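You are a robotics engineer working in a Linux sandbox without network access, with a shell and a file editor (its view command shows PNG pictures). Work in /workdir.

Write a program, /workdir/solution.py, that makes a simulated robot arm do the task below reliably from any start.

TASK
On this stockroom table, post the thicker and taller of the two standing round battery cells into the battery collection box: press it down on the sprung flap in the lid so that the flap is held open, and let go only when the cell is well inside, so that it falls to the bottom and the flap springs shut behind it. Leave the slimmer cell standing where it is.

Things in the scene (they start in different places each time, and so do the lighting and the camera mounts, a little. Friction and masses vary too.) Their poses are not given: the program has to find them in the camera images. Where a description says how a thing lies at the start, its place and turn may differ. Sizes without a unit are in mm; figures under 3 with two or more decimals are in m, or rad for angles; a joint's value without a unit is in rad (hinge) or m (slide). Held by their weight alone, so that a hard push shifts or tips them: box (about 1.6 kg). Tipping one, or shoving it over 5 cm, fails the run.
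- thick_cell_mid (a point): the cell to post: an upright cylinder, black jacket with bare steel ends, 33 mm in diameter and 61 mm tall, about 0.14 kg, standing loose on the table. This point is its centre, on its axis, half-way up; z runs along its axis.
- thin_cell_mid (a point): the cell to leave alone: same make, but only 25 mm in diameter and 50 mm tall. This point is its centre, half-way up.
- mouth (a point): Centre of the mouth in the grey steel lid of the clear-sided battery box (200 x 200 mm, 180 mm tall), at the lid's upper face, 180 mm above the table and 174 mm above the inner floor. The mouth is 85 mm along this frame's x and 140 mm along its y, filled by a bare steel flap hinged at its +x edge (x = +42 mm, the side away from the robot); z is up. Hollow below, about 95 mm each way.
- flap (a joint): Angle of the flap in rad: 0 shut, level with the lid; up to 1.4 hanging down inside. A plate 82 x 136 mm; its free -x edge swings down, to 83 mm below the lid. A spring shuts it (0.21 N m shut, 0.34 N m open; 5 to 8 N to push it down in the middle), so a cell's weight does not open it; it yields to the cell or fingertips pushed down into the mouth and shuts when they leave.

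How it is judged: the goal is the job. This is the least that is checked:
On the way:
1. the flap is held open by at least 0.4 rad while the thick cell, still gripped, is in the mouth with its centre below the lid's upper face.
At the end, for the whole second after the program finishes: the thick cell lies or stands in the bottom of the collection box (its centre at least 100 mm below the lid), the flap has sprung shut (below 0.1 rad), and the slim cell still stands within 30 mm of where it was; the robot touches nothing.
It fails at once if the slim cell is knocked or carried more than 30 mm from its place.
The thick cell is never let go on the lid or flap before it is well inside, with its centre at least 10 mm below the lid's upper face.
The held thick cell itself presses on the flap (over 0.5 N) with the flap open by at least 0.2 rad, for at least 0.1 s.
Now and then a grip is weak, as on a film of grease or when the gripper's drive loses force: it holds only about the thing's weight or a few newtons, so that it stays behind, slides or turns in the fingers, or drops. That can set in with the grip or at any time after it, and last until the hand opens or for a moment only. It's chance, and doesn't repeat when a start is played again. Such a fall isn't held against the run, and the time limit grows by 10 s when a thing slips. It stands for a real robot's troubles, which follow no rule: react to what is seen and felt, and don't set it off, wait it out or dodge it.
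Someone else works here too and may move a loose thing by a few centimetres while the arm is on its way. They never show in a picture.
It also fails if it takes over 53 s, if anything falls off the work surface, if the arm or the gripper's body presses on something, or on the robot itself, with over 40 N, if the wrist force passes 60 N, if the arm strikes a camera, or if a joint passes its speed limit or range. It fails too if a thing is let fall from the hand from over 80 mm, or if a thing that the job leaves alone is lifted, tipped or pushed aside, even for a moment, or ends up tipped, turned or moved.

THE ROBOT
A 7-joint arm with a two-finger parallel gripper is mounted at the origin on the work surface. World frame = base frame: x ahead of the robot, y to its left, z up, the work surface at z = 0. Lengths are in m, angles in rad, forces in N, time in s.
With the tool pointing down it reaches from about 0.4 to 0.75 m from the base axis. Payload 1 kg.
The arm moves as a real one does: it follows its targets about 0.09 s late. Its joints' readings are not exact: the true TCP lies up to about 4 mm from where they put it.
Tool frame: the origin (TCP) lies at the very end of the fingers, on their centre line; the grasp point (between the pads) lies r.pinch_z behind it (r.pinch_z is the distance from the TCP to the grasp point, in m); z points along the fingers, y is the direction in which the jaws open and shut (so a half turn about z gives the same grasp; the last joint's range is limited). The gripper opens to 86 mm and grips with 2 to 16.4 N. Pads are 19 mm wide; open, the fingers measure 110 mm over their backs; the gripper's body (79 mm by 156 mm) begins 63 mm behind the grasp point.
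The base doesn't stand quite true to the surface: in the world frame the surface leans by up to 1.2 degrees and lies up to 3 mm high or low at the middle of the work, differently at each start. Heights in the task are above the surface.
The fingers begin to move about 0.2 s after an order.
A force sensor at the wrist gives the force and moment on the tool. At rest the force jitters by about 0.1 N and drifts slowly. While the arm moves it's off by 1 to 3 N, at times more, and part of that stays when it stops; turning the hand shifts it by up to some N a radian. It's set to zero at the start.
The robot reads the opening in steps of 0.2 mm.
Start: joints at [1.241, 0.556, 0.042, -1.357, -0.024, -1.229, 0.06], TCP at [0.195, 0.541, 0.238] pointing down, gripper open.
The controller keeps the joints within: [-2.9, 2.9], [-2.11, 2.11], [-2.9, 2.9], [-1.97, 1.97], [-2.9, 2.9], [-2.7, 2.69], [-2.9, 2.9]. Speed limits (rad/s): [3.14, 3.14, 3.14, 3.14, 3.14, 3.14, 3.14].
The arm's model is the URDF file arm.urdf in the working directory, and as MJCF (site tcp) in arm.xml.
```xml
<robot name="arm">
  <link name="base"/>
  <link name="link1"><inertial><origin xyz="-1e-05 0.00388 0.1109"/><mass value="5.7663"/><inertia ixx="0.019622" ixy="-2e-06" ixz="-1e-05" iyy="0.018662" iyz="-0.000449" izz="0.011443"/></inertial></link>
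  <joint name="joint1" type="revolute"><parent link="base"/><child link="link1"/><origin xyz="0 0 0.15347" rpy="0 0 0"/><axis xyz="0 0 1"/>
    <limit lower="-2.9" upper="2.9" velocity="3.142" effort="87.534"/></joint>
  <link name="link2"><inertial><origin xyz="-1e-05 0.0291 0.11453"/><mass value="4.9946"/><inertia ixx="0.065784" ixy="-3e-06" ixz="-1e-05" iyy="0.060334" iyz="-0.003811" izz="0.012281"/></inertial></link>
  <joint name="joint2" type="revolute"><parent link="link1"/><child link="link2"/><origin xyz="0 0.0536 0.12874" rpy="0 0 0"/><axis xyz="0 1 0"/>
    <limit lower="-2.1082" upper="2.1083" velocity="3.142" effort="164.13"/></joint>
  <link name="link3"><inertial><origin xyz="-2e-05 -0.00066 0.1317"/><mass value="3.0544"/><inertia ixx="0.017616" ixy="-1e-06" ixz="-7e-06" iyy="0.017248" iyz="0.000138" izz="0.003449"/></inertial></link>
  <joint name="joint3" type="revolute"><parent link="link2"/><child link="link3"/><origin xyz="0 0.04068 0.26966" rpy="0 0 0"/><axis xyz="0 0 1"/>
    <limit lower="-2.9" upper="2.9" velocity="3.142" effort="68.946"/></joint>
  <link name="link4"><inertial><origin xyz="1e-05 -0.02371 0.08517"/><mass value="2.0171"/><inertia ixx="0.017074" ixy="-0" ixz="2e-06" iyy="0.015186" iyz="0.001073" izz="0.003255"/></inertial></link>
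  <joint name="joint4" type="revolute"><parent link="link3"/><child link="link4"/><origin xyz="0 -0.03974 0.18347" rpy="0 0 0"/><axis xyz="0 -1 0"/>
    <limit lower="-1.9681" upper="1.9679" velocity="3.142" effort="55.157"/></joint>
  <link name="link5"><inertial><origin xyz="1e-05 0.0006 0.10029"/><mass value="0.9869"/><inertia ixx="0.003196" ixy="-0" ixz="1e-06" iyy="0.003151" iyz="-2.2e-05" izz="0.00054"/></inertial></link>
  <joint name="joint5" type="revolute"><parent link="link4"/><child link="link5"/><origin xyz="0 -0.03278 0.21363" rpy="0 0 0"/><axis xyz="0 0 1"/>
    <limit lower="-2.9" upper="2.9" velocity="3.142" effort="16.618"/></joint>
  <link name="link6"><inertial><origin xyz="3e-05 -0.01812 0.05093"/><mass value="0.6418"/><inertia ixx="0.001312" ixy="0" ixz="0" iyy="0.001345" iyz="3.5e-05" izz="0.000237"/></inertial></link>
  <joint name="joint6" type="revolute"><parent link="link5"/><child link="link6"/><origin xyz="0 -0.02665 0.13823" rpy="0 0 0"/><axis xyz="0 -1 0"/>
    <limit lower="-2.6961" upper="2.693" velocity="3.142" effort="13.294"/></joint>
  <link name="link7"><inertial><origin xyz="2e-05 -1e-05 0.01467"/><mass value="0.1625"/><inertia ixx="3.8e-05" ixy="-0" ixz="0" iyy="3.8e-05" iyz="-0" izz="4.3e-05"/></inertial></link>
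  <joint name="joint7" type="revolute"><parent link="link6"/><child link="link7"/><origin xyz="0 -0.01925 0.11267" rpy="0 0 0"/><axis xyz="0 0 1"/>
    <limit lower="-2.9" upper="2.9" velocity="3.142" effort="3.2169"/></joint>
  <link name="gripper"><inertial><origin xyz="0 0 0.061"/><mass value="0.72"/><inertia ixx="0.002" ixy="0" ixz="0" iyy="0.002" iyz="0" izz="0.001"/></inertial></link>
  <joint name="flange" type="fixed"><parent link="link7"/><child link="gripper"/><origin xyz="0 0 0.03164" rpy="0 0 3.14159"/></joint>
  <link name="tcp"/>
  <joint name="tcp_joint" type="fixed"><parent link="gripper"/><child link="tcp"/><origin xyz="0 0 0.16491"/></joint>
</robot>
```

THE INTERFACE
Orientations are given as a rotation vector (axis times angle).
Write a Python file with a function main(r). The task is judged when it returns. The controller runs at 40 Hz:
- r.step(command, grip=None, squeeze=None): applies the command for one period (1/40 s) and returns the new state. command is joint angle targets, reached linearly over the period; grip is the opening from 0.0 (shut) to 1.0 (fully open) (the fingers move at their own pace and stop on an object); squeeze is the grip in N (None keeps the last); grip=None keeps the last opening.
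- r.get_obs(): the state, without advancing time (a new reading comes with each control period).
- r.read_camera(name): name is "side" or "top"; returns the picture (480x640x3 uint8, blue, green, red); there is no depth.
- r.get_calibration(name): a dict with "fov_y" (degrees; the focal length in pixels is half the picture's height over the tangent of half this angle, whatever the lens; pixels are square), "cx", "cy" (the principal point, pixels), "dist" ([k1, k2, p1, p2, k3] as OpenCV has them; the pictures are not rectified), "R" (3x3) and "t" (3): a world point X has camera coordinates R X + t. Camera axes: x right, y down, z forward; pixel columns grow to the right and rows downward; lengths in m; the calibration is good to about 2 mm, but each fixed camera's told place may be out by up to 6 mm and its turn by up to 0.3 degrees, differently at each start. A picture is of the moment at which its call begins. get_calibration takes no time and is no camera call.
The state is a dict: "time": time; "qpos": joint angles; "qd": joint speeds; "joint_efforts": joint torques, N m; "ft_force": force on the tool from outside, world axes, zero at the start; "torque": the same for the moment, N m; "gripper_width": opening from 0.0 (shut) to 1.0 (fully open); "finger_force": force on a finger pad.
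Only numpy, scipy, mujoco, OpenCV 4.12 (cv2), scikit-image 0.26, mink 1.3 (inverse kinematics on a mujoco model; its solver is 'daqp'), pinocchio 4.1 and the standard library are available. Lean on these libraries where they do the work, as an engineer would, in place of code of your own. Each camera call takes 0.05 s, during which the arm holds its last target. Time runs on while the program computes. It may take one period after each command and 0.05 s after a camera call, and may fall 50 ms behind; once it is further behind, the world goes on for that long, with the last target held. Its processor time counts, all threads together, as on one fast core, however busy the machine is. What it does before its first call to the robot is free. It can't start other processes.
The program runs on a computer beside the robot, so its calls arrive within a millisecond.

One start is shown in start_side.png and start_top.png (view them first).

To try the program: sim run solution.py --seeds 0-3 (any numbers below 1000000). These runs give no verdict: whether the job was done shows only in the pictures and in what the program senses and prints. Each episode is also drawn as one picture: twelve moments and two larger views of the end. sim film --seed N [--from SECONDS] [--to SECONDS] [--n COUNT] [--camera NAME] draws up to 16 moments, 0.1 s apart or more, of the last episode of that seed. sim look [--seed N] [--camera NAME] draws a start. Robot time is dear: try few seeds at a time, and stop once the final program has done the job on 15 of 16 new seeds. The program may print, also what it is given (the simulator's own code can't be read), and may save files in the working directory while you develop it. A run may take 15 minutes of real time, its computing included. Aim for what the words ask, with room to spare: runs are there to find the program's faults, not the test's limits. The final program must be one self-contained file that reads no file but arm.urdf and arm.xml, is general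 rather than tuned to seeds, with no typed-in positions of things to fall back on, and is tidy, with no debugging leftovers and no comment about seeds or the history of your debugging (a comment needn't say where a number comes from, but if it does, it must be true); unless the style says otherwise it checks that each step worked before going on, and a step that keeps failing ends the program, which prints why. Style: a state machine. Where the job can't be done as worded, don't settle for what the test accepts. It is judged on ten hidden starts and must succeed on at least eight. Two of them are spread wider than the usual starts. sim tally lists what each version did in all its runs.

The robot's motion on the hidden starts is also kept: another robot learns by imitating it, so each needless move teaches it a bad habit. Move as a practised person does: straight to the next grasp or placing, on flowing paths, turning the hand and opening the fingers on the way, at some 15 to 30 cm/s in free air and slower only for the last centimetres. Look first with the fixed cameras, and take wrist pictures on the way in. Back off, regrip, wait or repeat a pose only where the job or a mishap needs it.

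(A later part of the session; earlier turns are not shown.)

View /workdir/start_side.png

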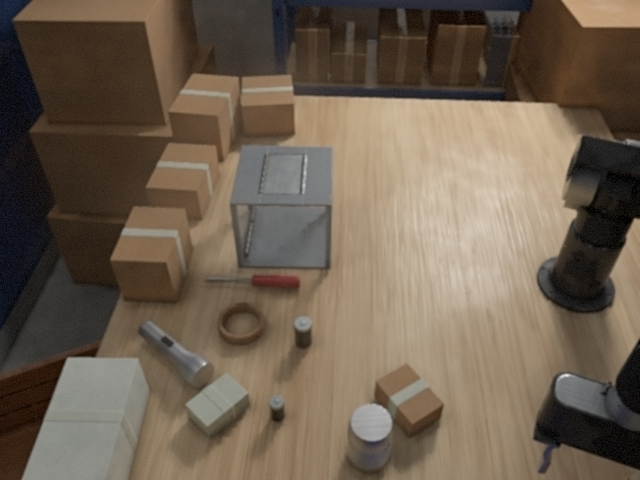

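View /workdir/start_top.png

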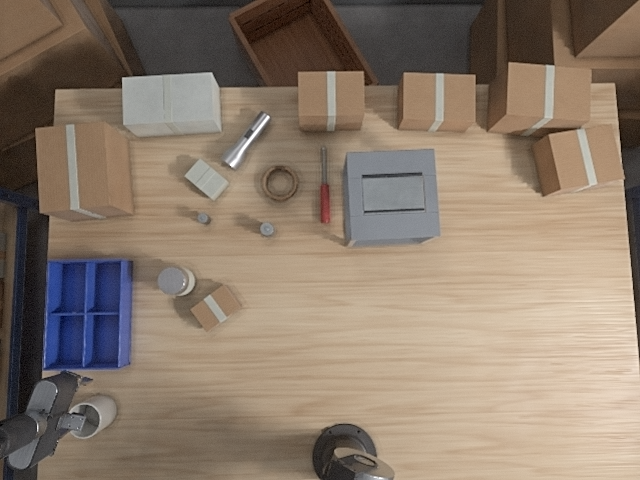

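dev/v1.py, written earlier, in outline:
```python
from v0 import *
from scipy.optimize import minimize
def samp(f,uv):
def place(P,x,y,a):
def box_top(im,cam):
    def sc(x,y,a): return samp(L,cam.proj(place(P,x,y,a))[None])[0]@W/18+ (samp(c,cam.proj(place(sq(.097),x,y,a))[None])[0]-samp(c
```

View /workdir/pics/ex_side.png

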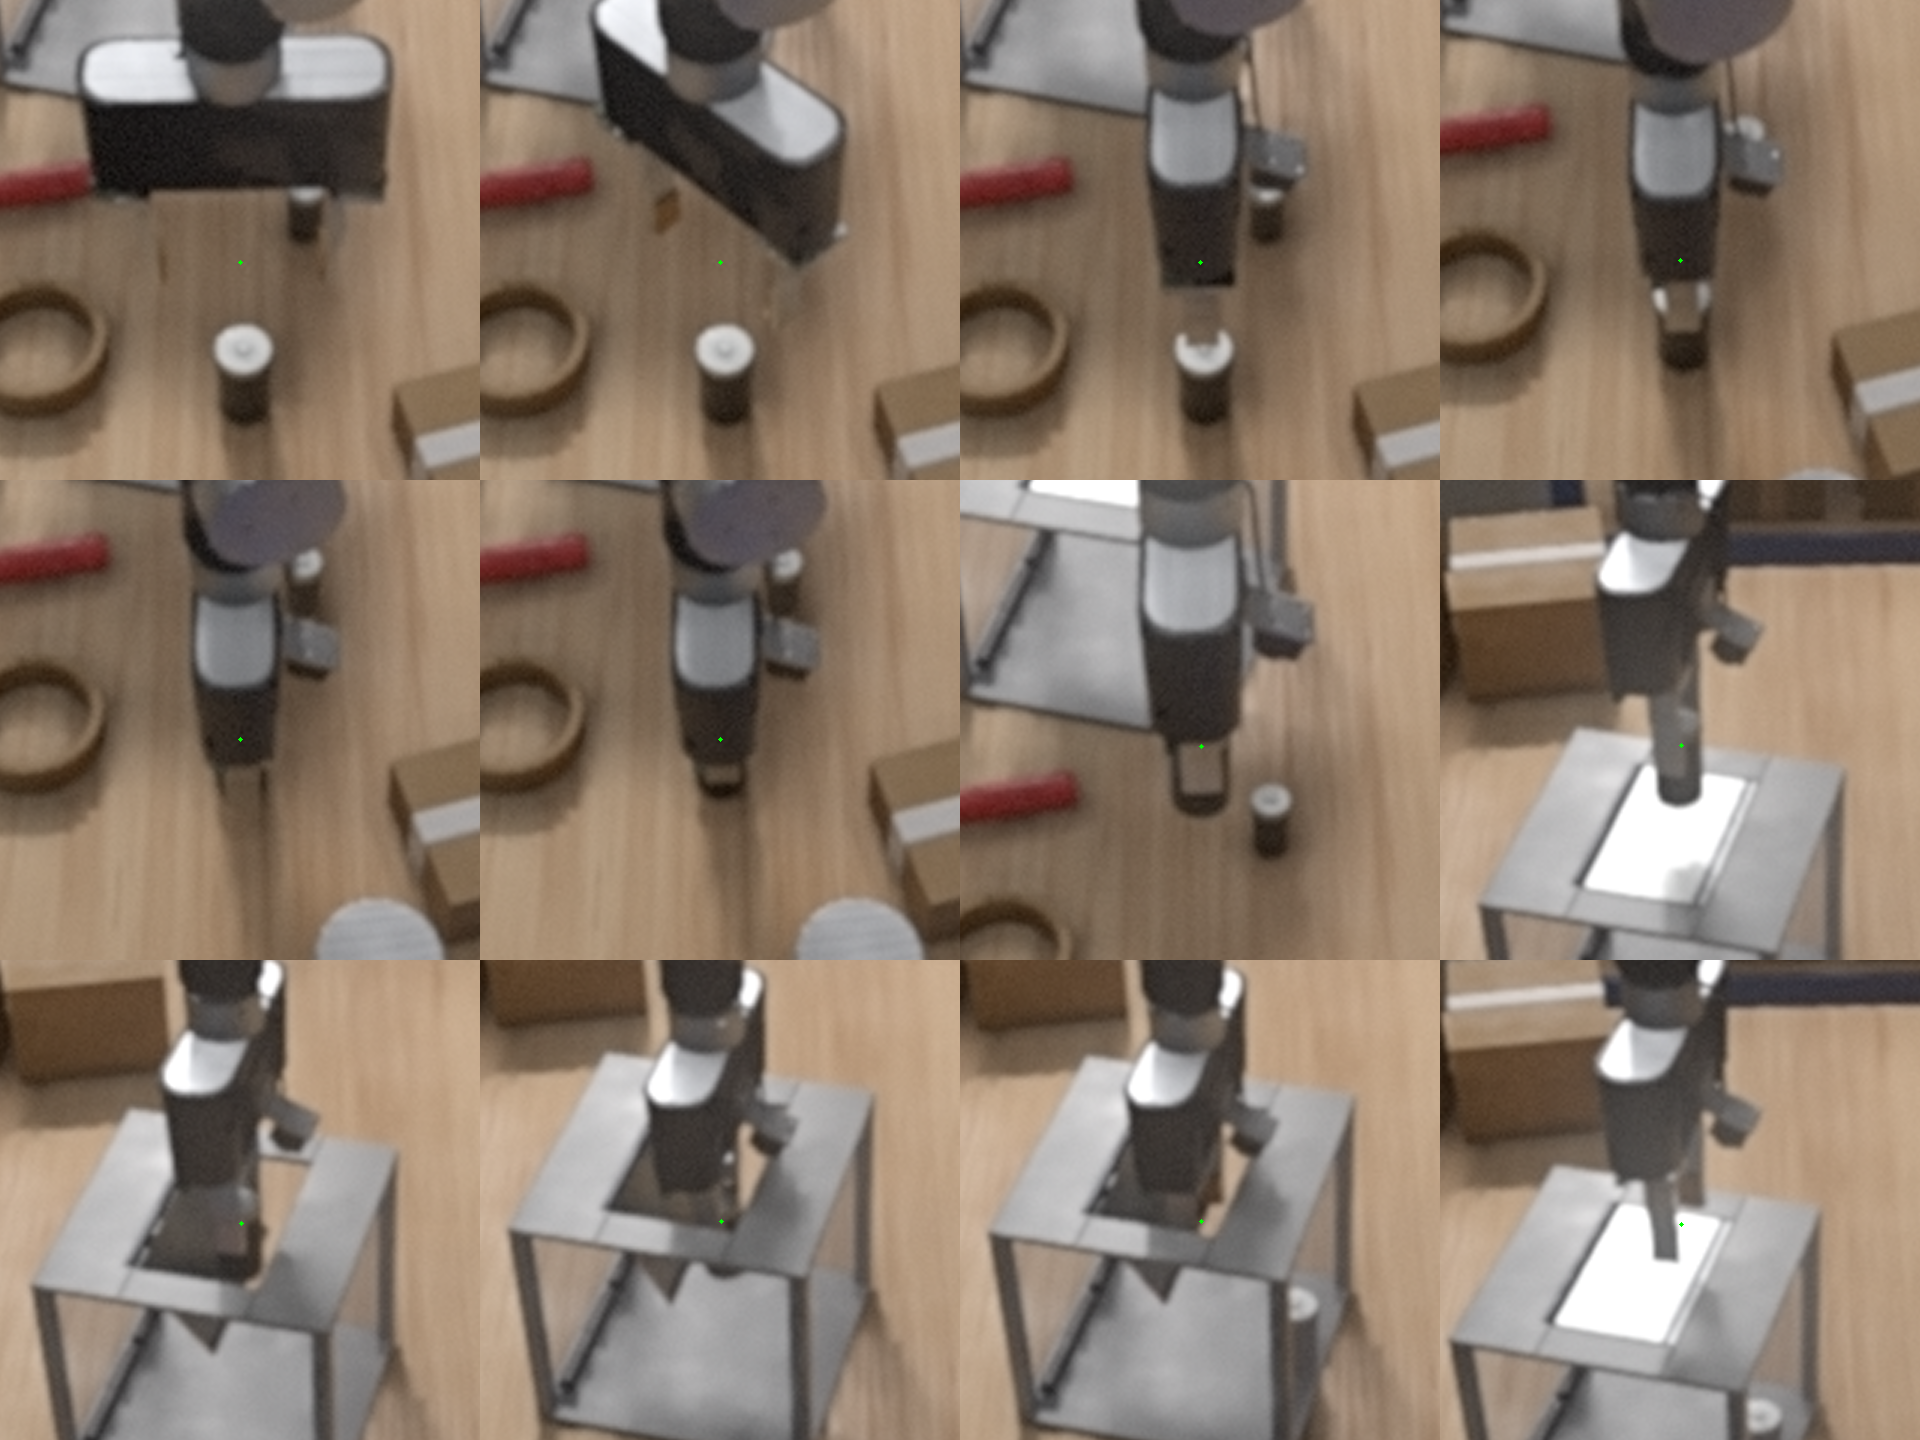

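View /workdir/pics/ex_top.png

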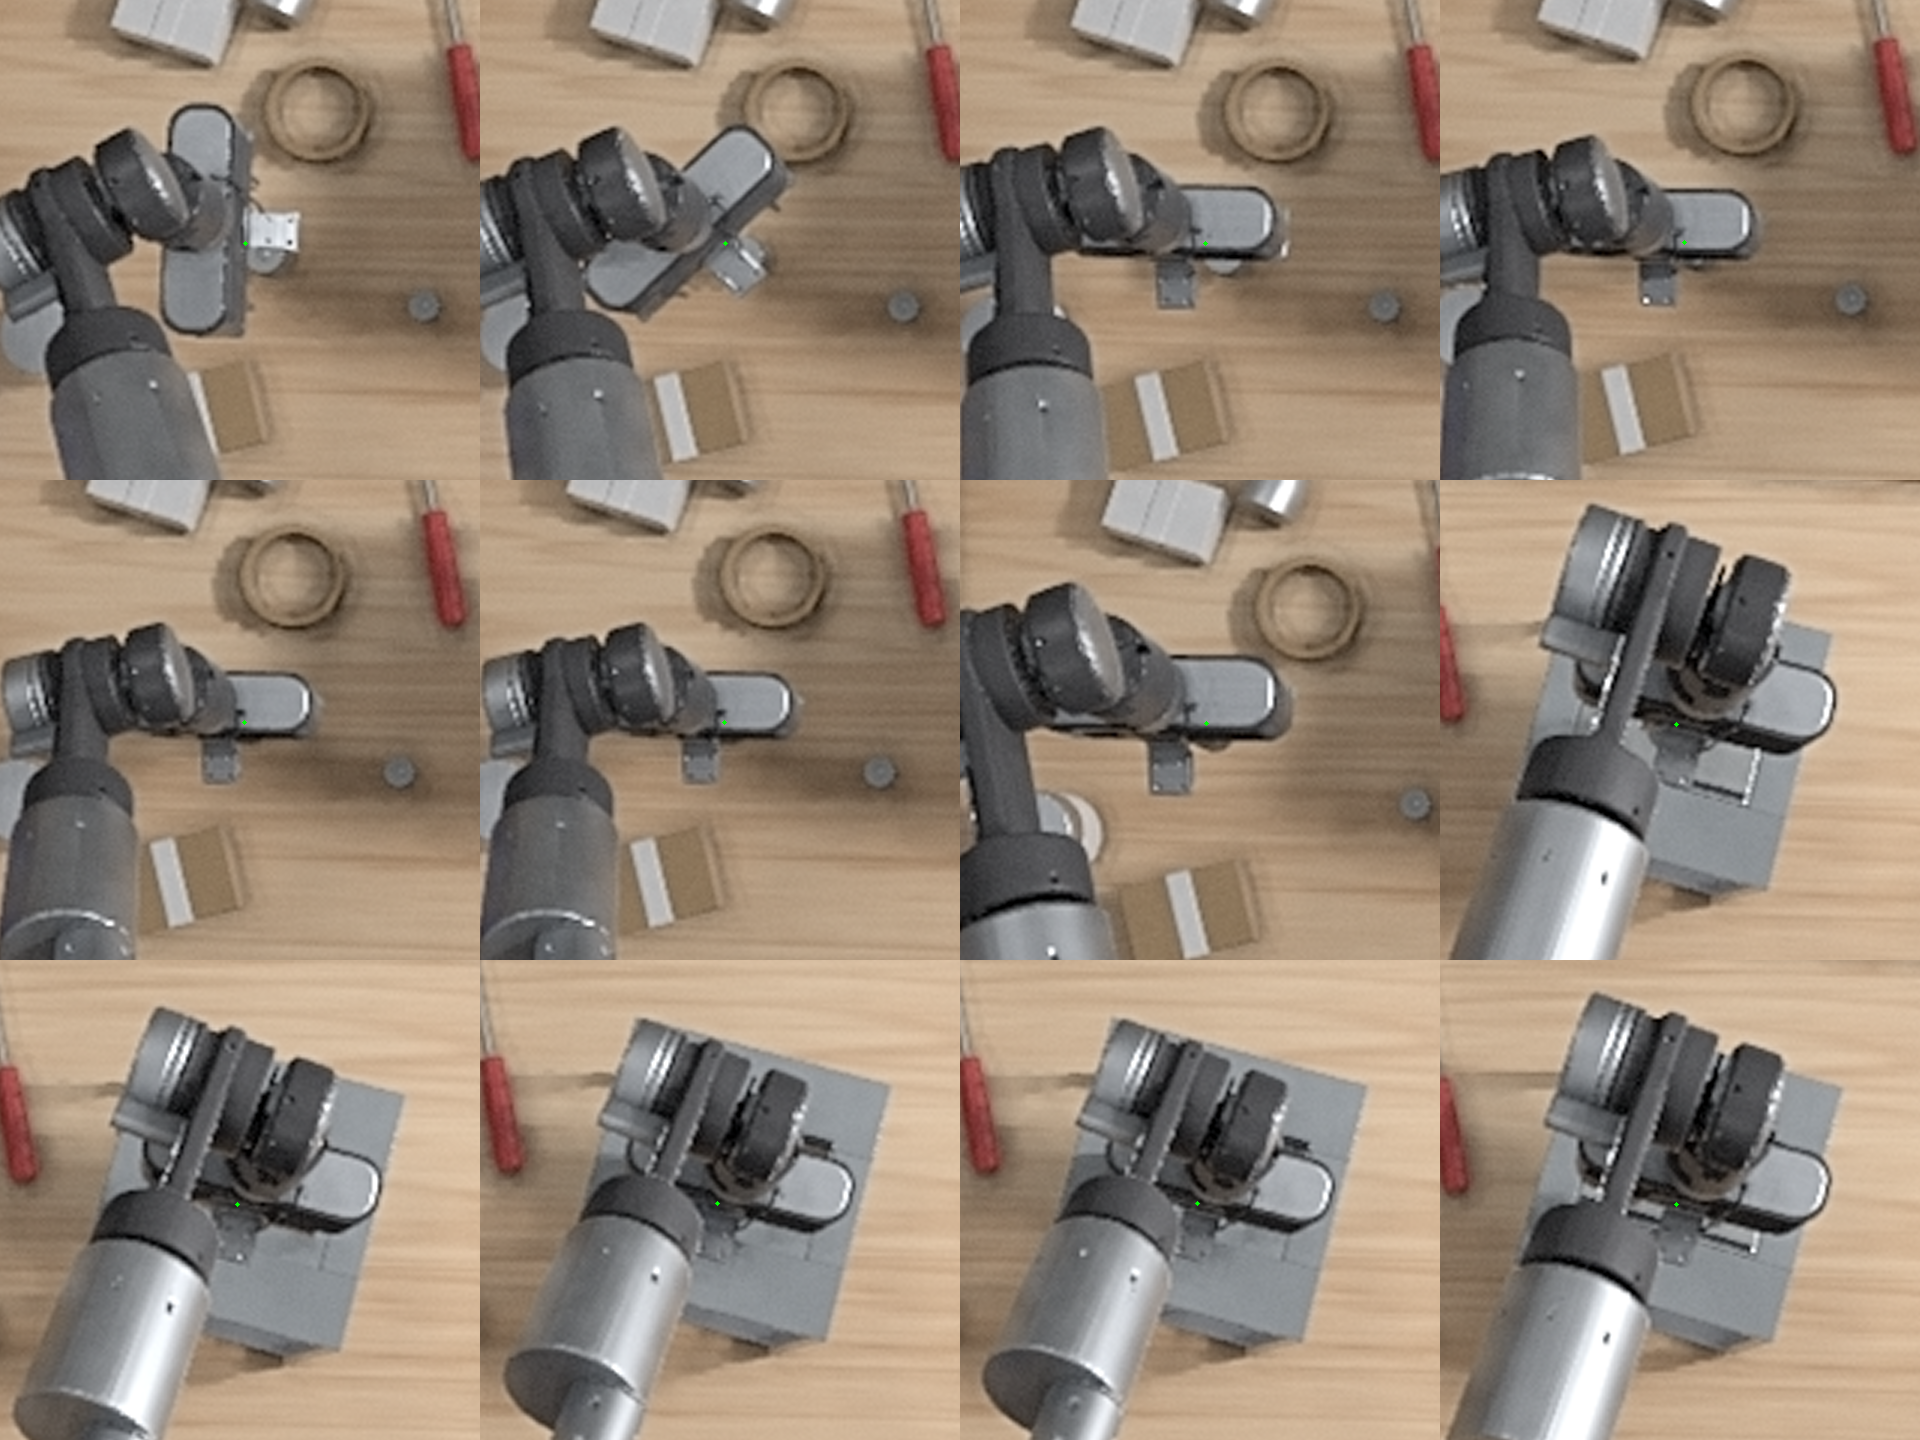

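```bash
cd /workdir; cat > dev/fl.py <<'E'
from v1 import *
# flange radius / height from the 16 start pictures
for n,(a0,a1) in (('top',(-60,100)),('side',(-20,160))):
  out=[]
  for i in range(16):
    im,cam=load(i)[n]; c=cv2.GaussianBlur(cool(im),(0,0),.7)
    t=np.radians(np.linspace(a0,a1,40)); U=np.c_[np.cos(t),np.sin(t),0*t]
    best=[]
    X,Y=[v.ravel() for v in np.meshgrid(*[np.arange(-.02,.02,.0005)]*2)]
    for R in np.arange(.072,.082,.001):
        f=lambda r:samp(c,cam.proj(place(U*r+[0,0,.01],X,Y,0*X))[None])[0]
        s=np.minimum(f(R-.003)-f(R+.003),.4).mean(-1); k=s.argmax(); best.append((s[k],R*1e3,X[k]*1e3,Y[k]*1e3))
    out.append(max(best)+best[5][2:])
  out=np.array(out); print(n); print(out.round(2)); print(out.mean(0),out.std(0))
# jar and carton heights, by hand-picked points in seed 0
d=load(0)
for nm,ut,us in (('jar',(158,272),(373,446)),('carton',(235.5,303.5),(414,374))):
    print(nm,min((np.linalg.norm(d['top'][1].back(ut,z)-d['side'][1].back(us,z)),z) for z in np.arange(0,.2,.001)))
ims=[]
for i in (0,4,8,11):
    im=load(i)['side'][0]; ims.append(np.clip((cool(im)+0.9)*230,0,255).astype(np.uint8))
cv2.imwrite('/workdir/pics/c.png',np.vstack([np.hstack(ims[:2]),np.hstack(ims[2:])]))
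E
cd dev; python3 fl.py
```

View /workdir/pics/c.png

```text
top
[[ 0.17 73.    7.    3.5   2.5   1.5 ]
 [ 0.22 73.   -5.    8.   -9.5   6.  ]
 [ 0.2  74.    6.    1.5   2.5   0.5 ]
 [ 0.18 72.    5.5  -2.    0.5  -6.  ]
 [ 0.2  72.    1.5   5.5  -3.5   2.  ]
 [ 0.2  74.    2.    2.5  -1.    0.5 ]
 [ 0.16 72.    0.5  -2.   -5.5  -4.5 ]
 [ 0.19 74.    5.   -1.5   2.   -3.5 ]
 [ 0.17 74.    0.   -4.   -3.   -5.5 ]
 [ 0.2  72.   10.    4.5   4.5   2.  ]
 [ 0.12 72.    3.    3.5  -2.5   1.  ]
 [ 0.18 72.   -1.5  -0.5  -7.   -3.  ]
 [ 0.19 73.    4.5   6.5   0.    4.  ]
 [ 0.16 73.   11.    5.5   7.    3.  ]
 [ 0.17 73.    1.5   4.   -3.    2.5 ]
 [ 0.12 74.    2.    2.5  -1.    1.  ]]
[ 0.17650476 72.9375      3.3125      2.34375    -1.0625      0.09375   ] [0.02795562 0.82679728 3.99169059 3.36209919 4.15284165 3.42426429]
side
[[ 0.2  75.    1.5   4.5   1.5   2.5 ]
 [ 0.18 72.    0.5  -1.   -0.5  -7.5 ]
 [ 0.23 75.   11.5  12.   10.5  10.  ]
 [ 0.23 72.    5.5  15.    2.5   9.5 ]
 [ 0.12 72.    0.   -2.    0.5  -8.5 ]
 [ 0.17 75.    4.    7.5   3.    5.  ]
 [ 0.19 73.    0.    2.5   0.   -2.  ]
 [ 0.14 73.    5.5   9.    4.5   3.5 ]
 [ 0.13 75.   -4.   -6.5  -4.   -9.5 ]
 [ 0.12 74.    9.   10.5   8.    6.5 ]
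 [ 0.11 73.    0.5   6.5   0.    1.5 ]
 [ 0.2  73.   10.    5.    8.    1.  ]
 [ 0.13 76.    3.    2.    2.    0.5 ]
 [ 0.17 75.   -3.   -5.   -3.5  -7.5 ]
 [ 0.17 75.    7.5   5.    6.5   2.5 ]
 [ 0.18 76.   -1.    9.   -1.5   7.5 ]]
[ 0.16632608 74.          3.15625     4.625       2.34375     0.9375    ] [0.03644146 1.36930639 4.50249497 5.86435205 4.07246374 6.15902539]
jar (np.float64(0.005011994588301348), np.float64(0.10300000000000001))
carton (np.float64(0.0066011009671438185), np.float64(0.042))
```

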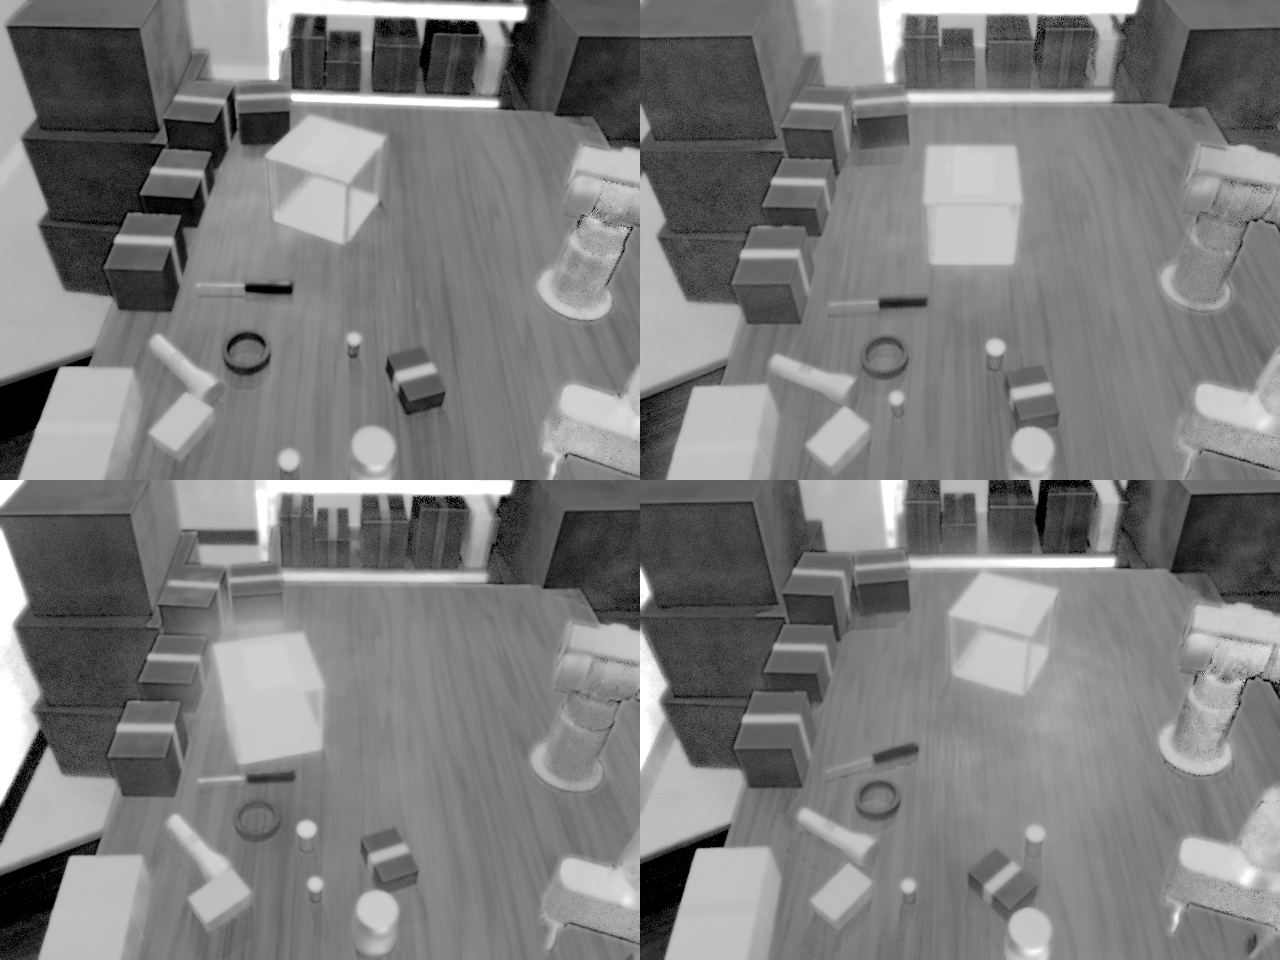

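```bash
cd /workdir; cat > dev/fl.py <<'E'
from v1 import *
np.set_printoptions(suppress=True,linewidth=200)
rows=[]
for n,(a0,a1) in (('top',(-70,115)),('side',(-20,180))):
  out=[];ims=[]
  for i in range(16):
    im,cam=load(i)[n]; f=im.astype(np.float32)
    t=np.radians(np.linspace(a0,a1,48)); U=np.c_[np.cos(t),np.sin(t),0*t]
    X,Y=[v.ravel() for v in np.meshgrid(*[np.arange(-.016,.016,.0005)]*2)]
    row=[]
    for c in (f[...,2]-f[...,0], f[...,2]):
      c=cv2.GaussianBlur(c,(0,0),.7); best=[]
      for R in np.arange(.074,.082,.001):
        g=lambda r:samp(c,cam.proj(place(U*r+[0,0,.01],X,Y,0*X))[None])[0]
        s=(g(R+.002)-g(R-.002)).mean(-1); k=s.argmax(); best.append((s[k],R*1e3,X[k]*1e3,Y[k]*1e3))
      row+=list(max(best)[1:]+best[4][2:])
    out.append(row)
    w=warp(im,cam,(row[-2]/1e3,row[-1]/1e3,.01),0,.1,.0005); w=(255*(w/255.)**0.6).astype(np.uint8); ims.append(w)
  out=np.array(out); print(n); print(out.round(2)); print(out.mean(0).round(1),out.std(0).round(1))
  m=np.mean(ims,0).astype(np.uint8); ims=[m]+ims[:7]
  for w in ims: cv2.circle(w,(200,200),156,(0,255,0),1)
  rows+=[np.hstack(ims[:4]),np.hstack(ims[4:])]
cv2.imwrite('/workdir/pics/b.png',np.vstack(rows))
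E
cd dev; python3 fl.py
```

View /workdir/pics/b.png

```text
top
[[79.   5.5  3.   6.   3.  79.   5.5  4.   7.   4. ]
 [78.  -5.   7.5 -5.   7.5 78.  -4.5  8.  -4.5  8. ]
 [79.   5.5  1.5  6.5  1.5 79.   6.   2.5  7.   2.5]
 [79.   2.  -3.5  3.5 -3.  78.   4.  -2.5  4.  -2.5]
 [77.   1.   5.5  0.   5.  76.   2.5  6.5  0.   5.5]
 [78.   2.5  3.   2.5  3.  78.   4.   3.5  4.   3.5]
 [77.   0.5 -2.5 -1.  -2.5 77.   0.  -1.5 -1.  -2. ]
 [79.   4.  -1.5  5.  -1.5 78.   5.5 -0.5  5.5 -0.5]
 [79.  -0.5 -3.5  0.5 -3.5 78.   0.5 -2.5  0.5 -2.5]
 [78.   8.5  4.   8.5  4.  78.   9.   4.5  9.   4.5]
 [78.   2.   3.   2.   3.  78.   2.5  3.5  2.5  3.5]
 [78.  -4.  -0.5 -4.  -0.5 78.  -3.   0.  -3.   0. ]
 [79.   2.   6.5  3.5  7.  78.   5.   7.   5.   7. ]
 [79.   9.5  5.  11.   5.5 79.  10.   5.5 11.5  6. ]
 [79.  -0.5  4.   0.5  4.5 78.   1.5  4.5  1.5  4.5]
 [79.   1.5  3.   3.   4.  79.   3.5  3.5  4.5  3.5]]
[78.4  2.2  2.2  2.7  2.3 78.1  3.3  2.9  3.3  2.8] [0.7 3.8 3.4 4.1 3.4 0.7 3.7 3.2 4.2 3.2]
side
[[79.   1.5  6.5  1.5  7.5 79.   2.   8.   2.5  9.5]
 [77.   1.  -0.5  0.5 -2.  77.   1.   0.   1.  -1. ]
 [79.  11.  13.  11.5 15.  79.  12.  15.5 12.5 15.5]
 [79.   5.5 14.   6.  15.5 79.   5.5 15.5  6.  15.5]
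 [77.   0.5 -1.   0.5 -2.  77.   0.5 -0.5  0.5 -2. ]
 [78.   4.   8.5  4.   8.5 80.   5.5  9.   6.5 12. ]
 [77.   1.5  5.5  0.5  4.  77.   1.   5.5  0.5  4.5]
 [79.   4.5  8.5  4.5  9.5 79.   5.5 11.   5.5 12. ]
 [80.  -4.  -6.  -3.5 -3.5 80.  -3.5 -4.5 -3.  -1.5]
 [78.   8.5 12.   8.5 12.  78.   9.5 13.5  9.5 13.5]
 [77.   1.5  9.   1.5  8.  77.   1.5  9.5  1.5  8.5]
 [79.   9.   5.   9.5  6.5 80.   9.5  6.  10.5  8.5]
 [79.   4.5  4.   5.   5.5 80.   4.5  5.   6.   8.5]
 [79.  -3.  -4.  -3.  -2.5 80.  -2.5 -4.  -2.  -1. ]
 [78.   8.5  8.   8.5  8.  80.   8.5  8.5  9.5 12.5]
 [79.   0.5 12.   1.  13.5 80.   1.5 13.   2.  15.5]]
[78.4  3.4  5.9  3.5  6.5 78.9  3.9  6.9  4.3  8.2] [0.9 4.2 5.9 4.3 6.  1.2 4.3 6.2 4.5 6.2]
```

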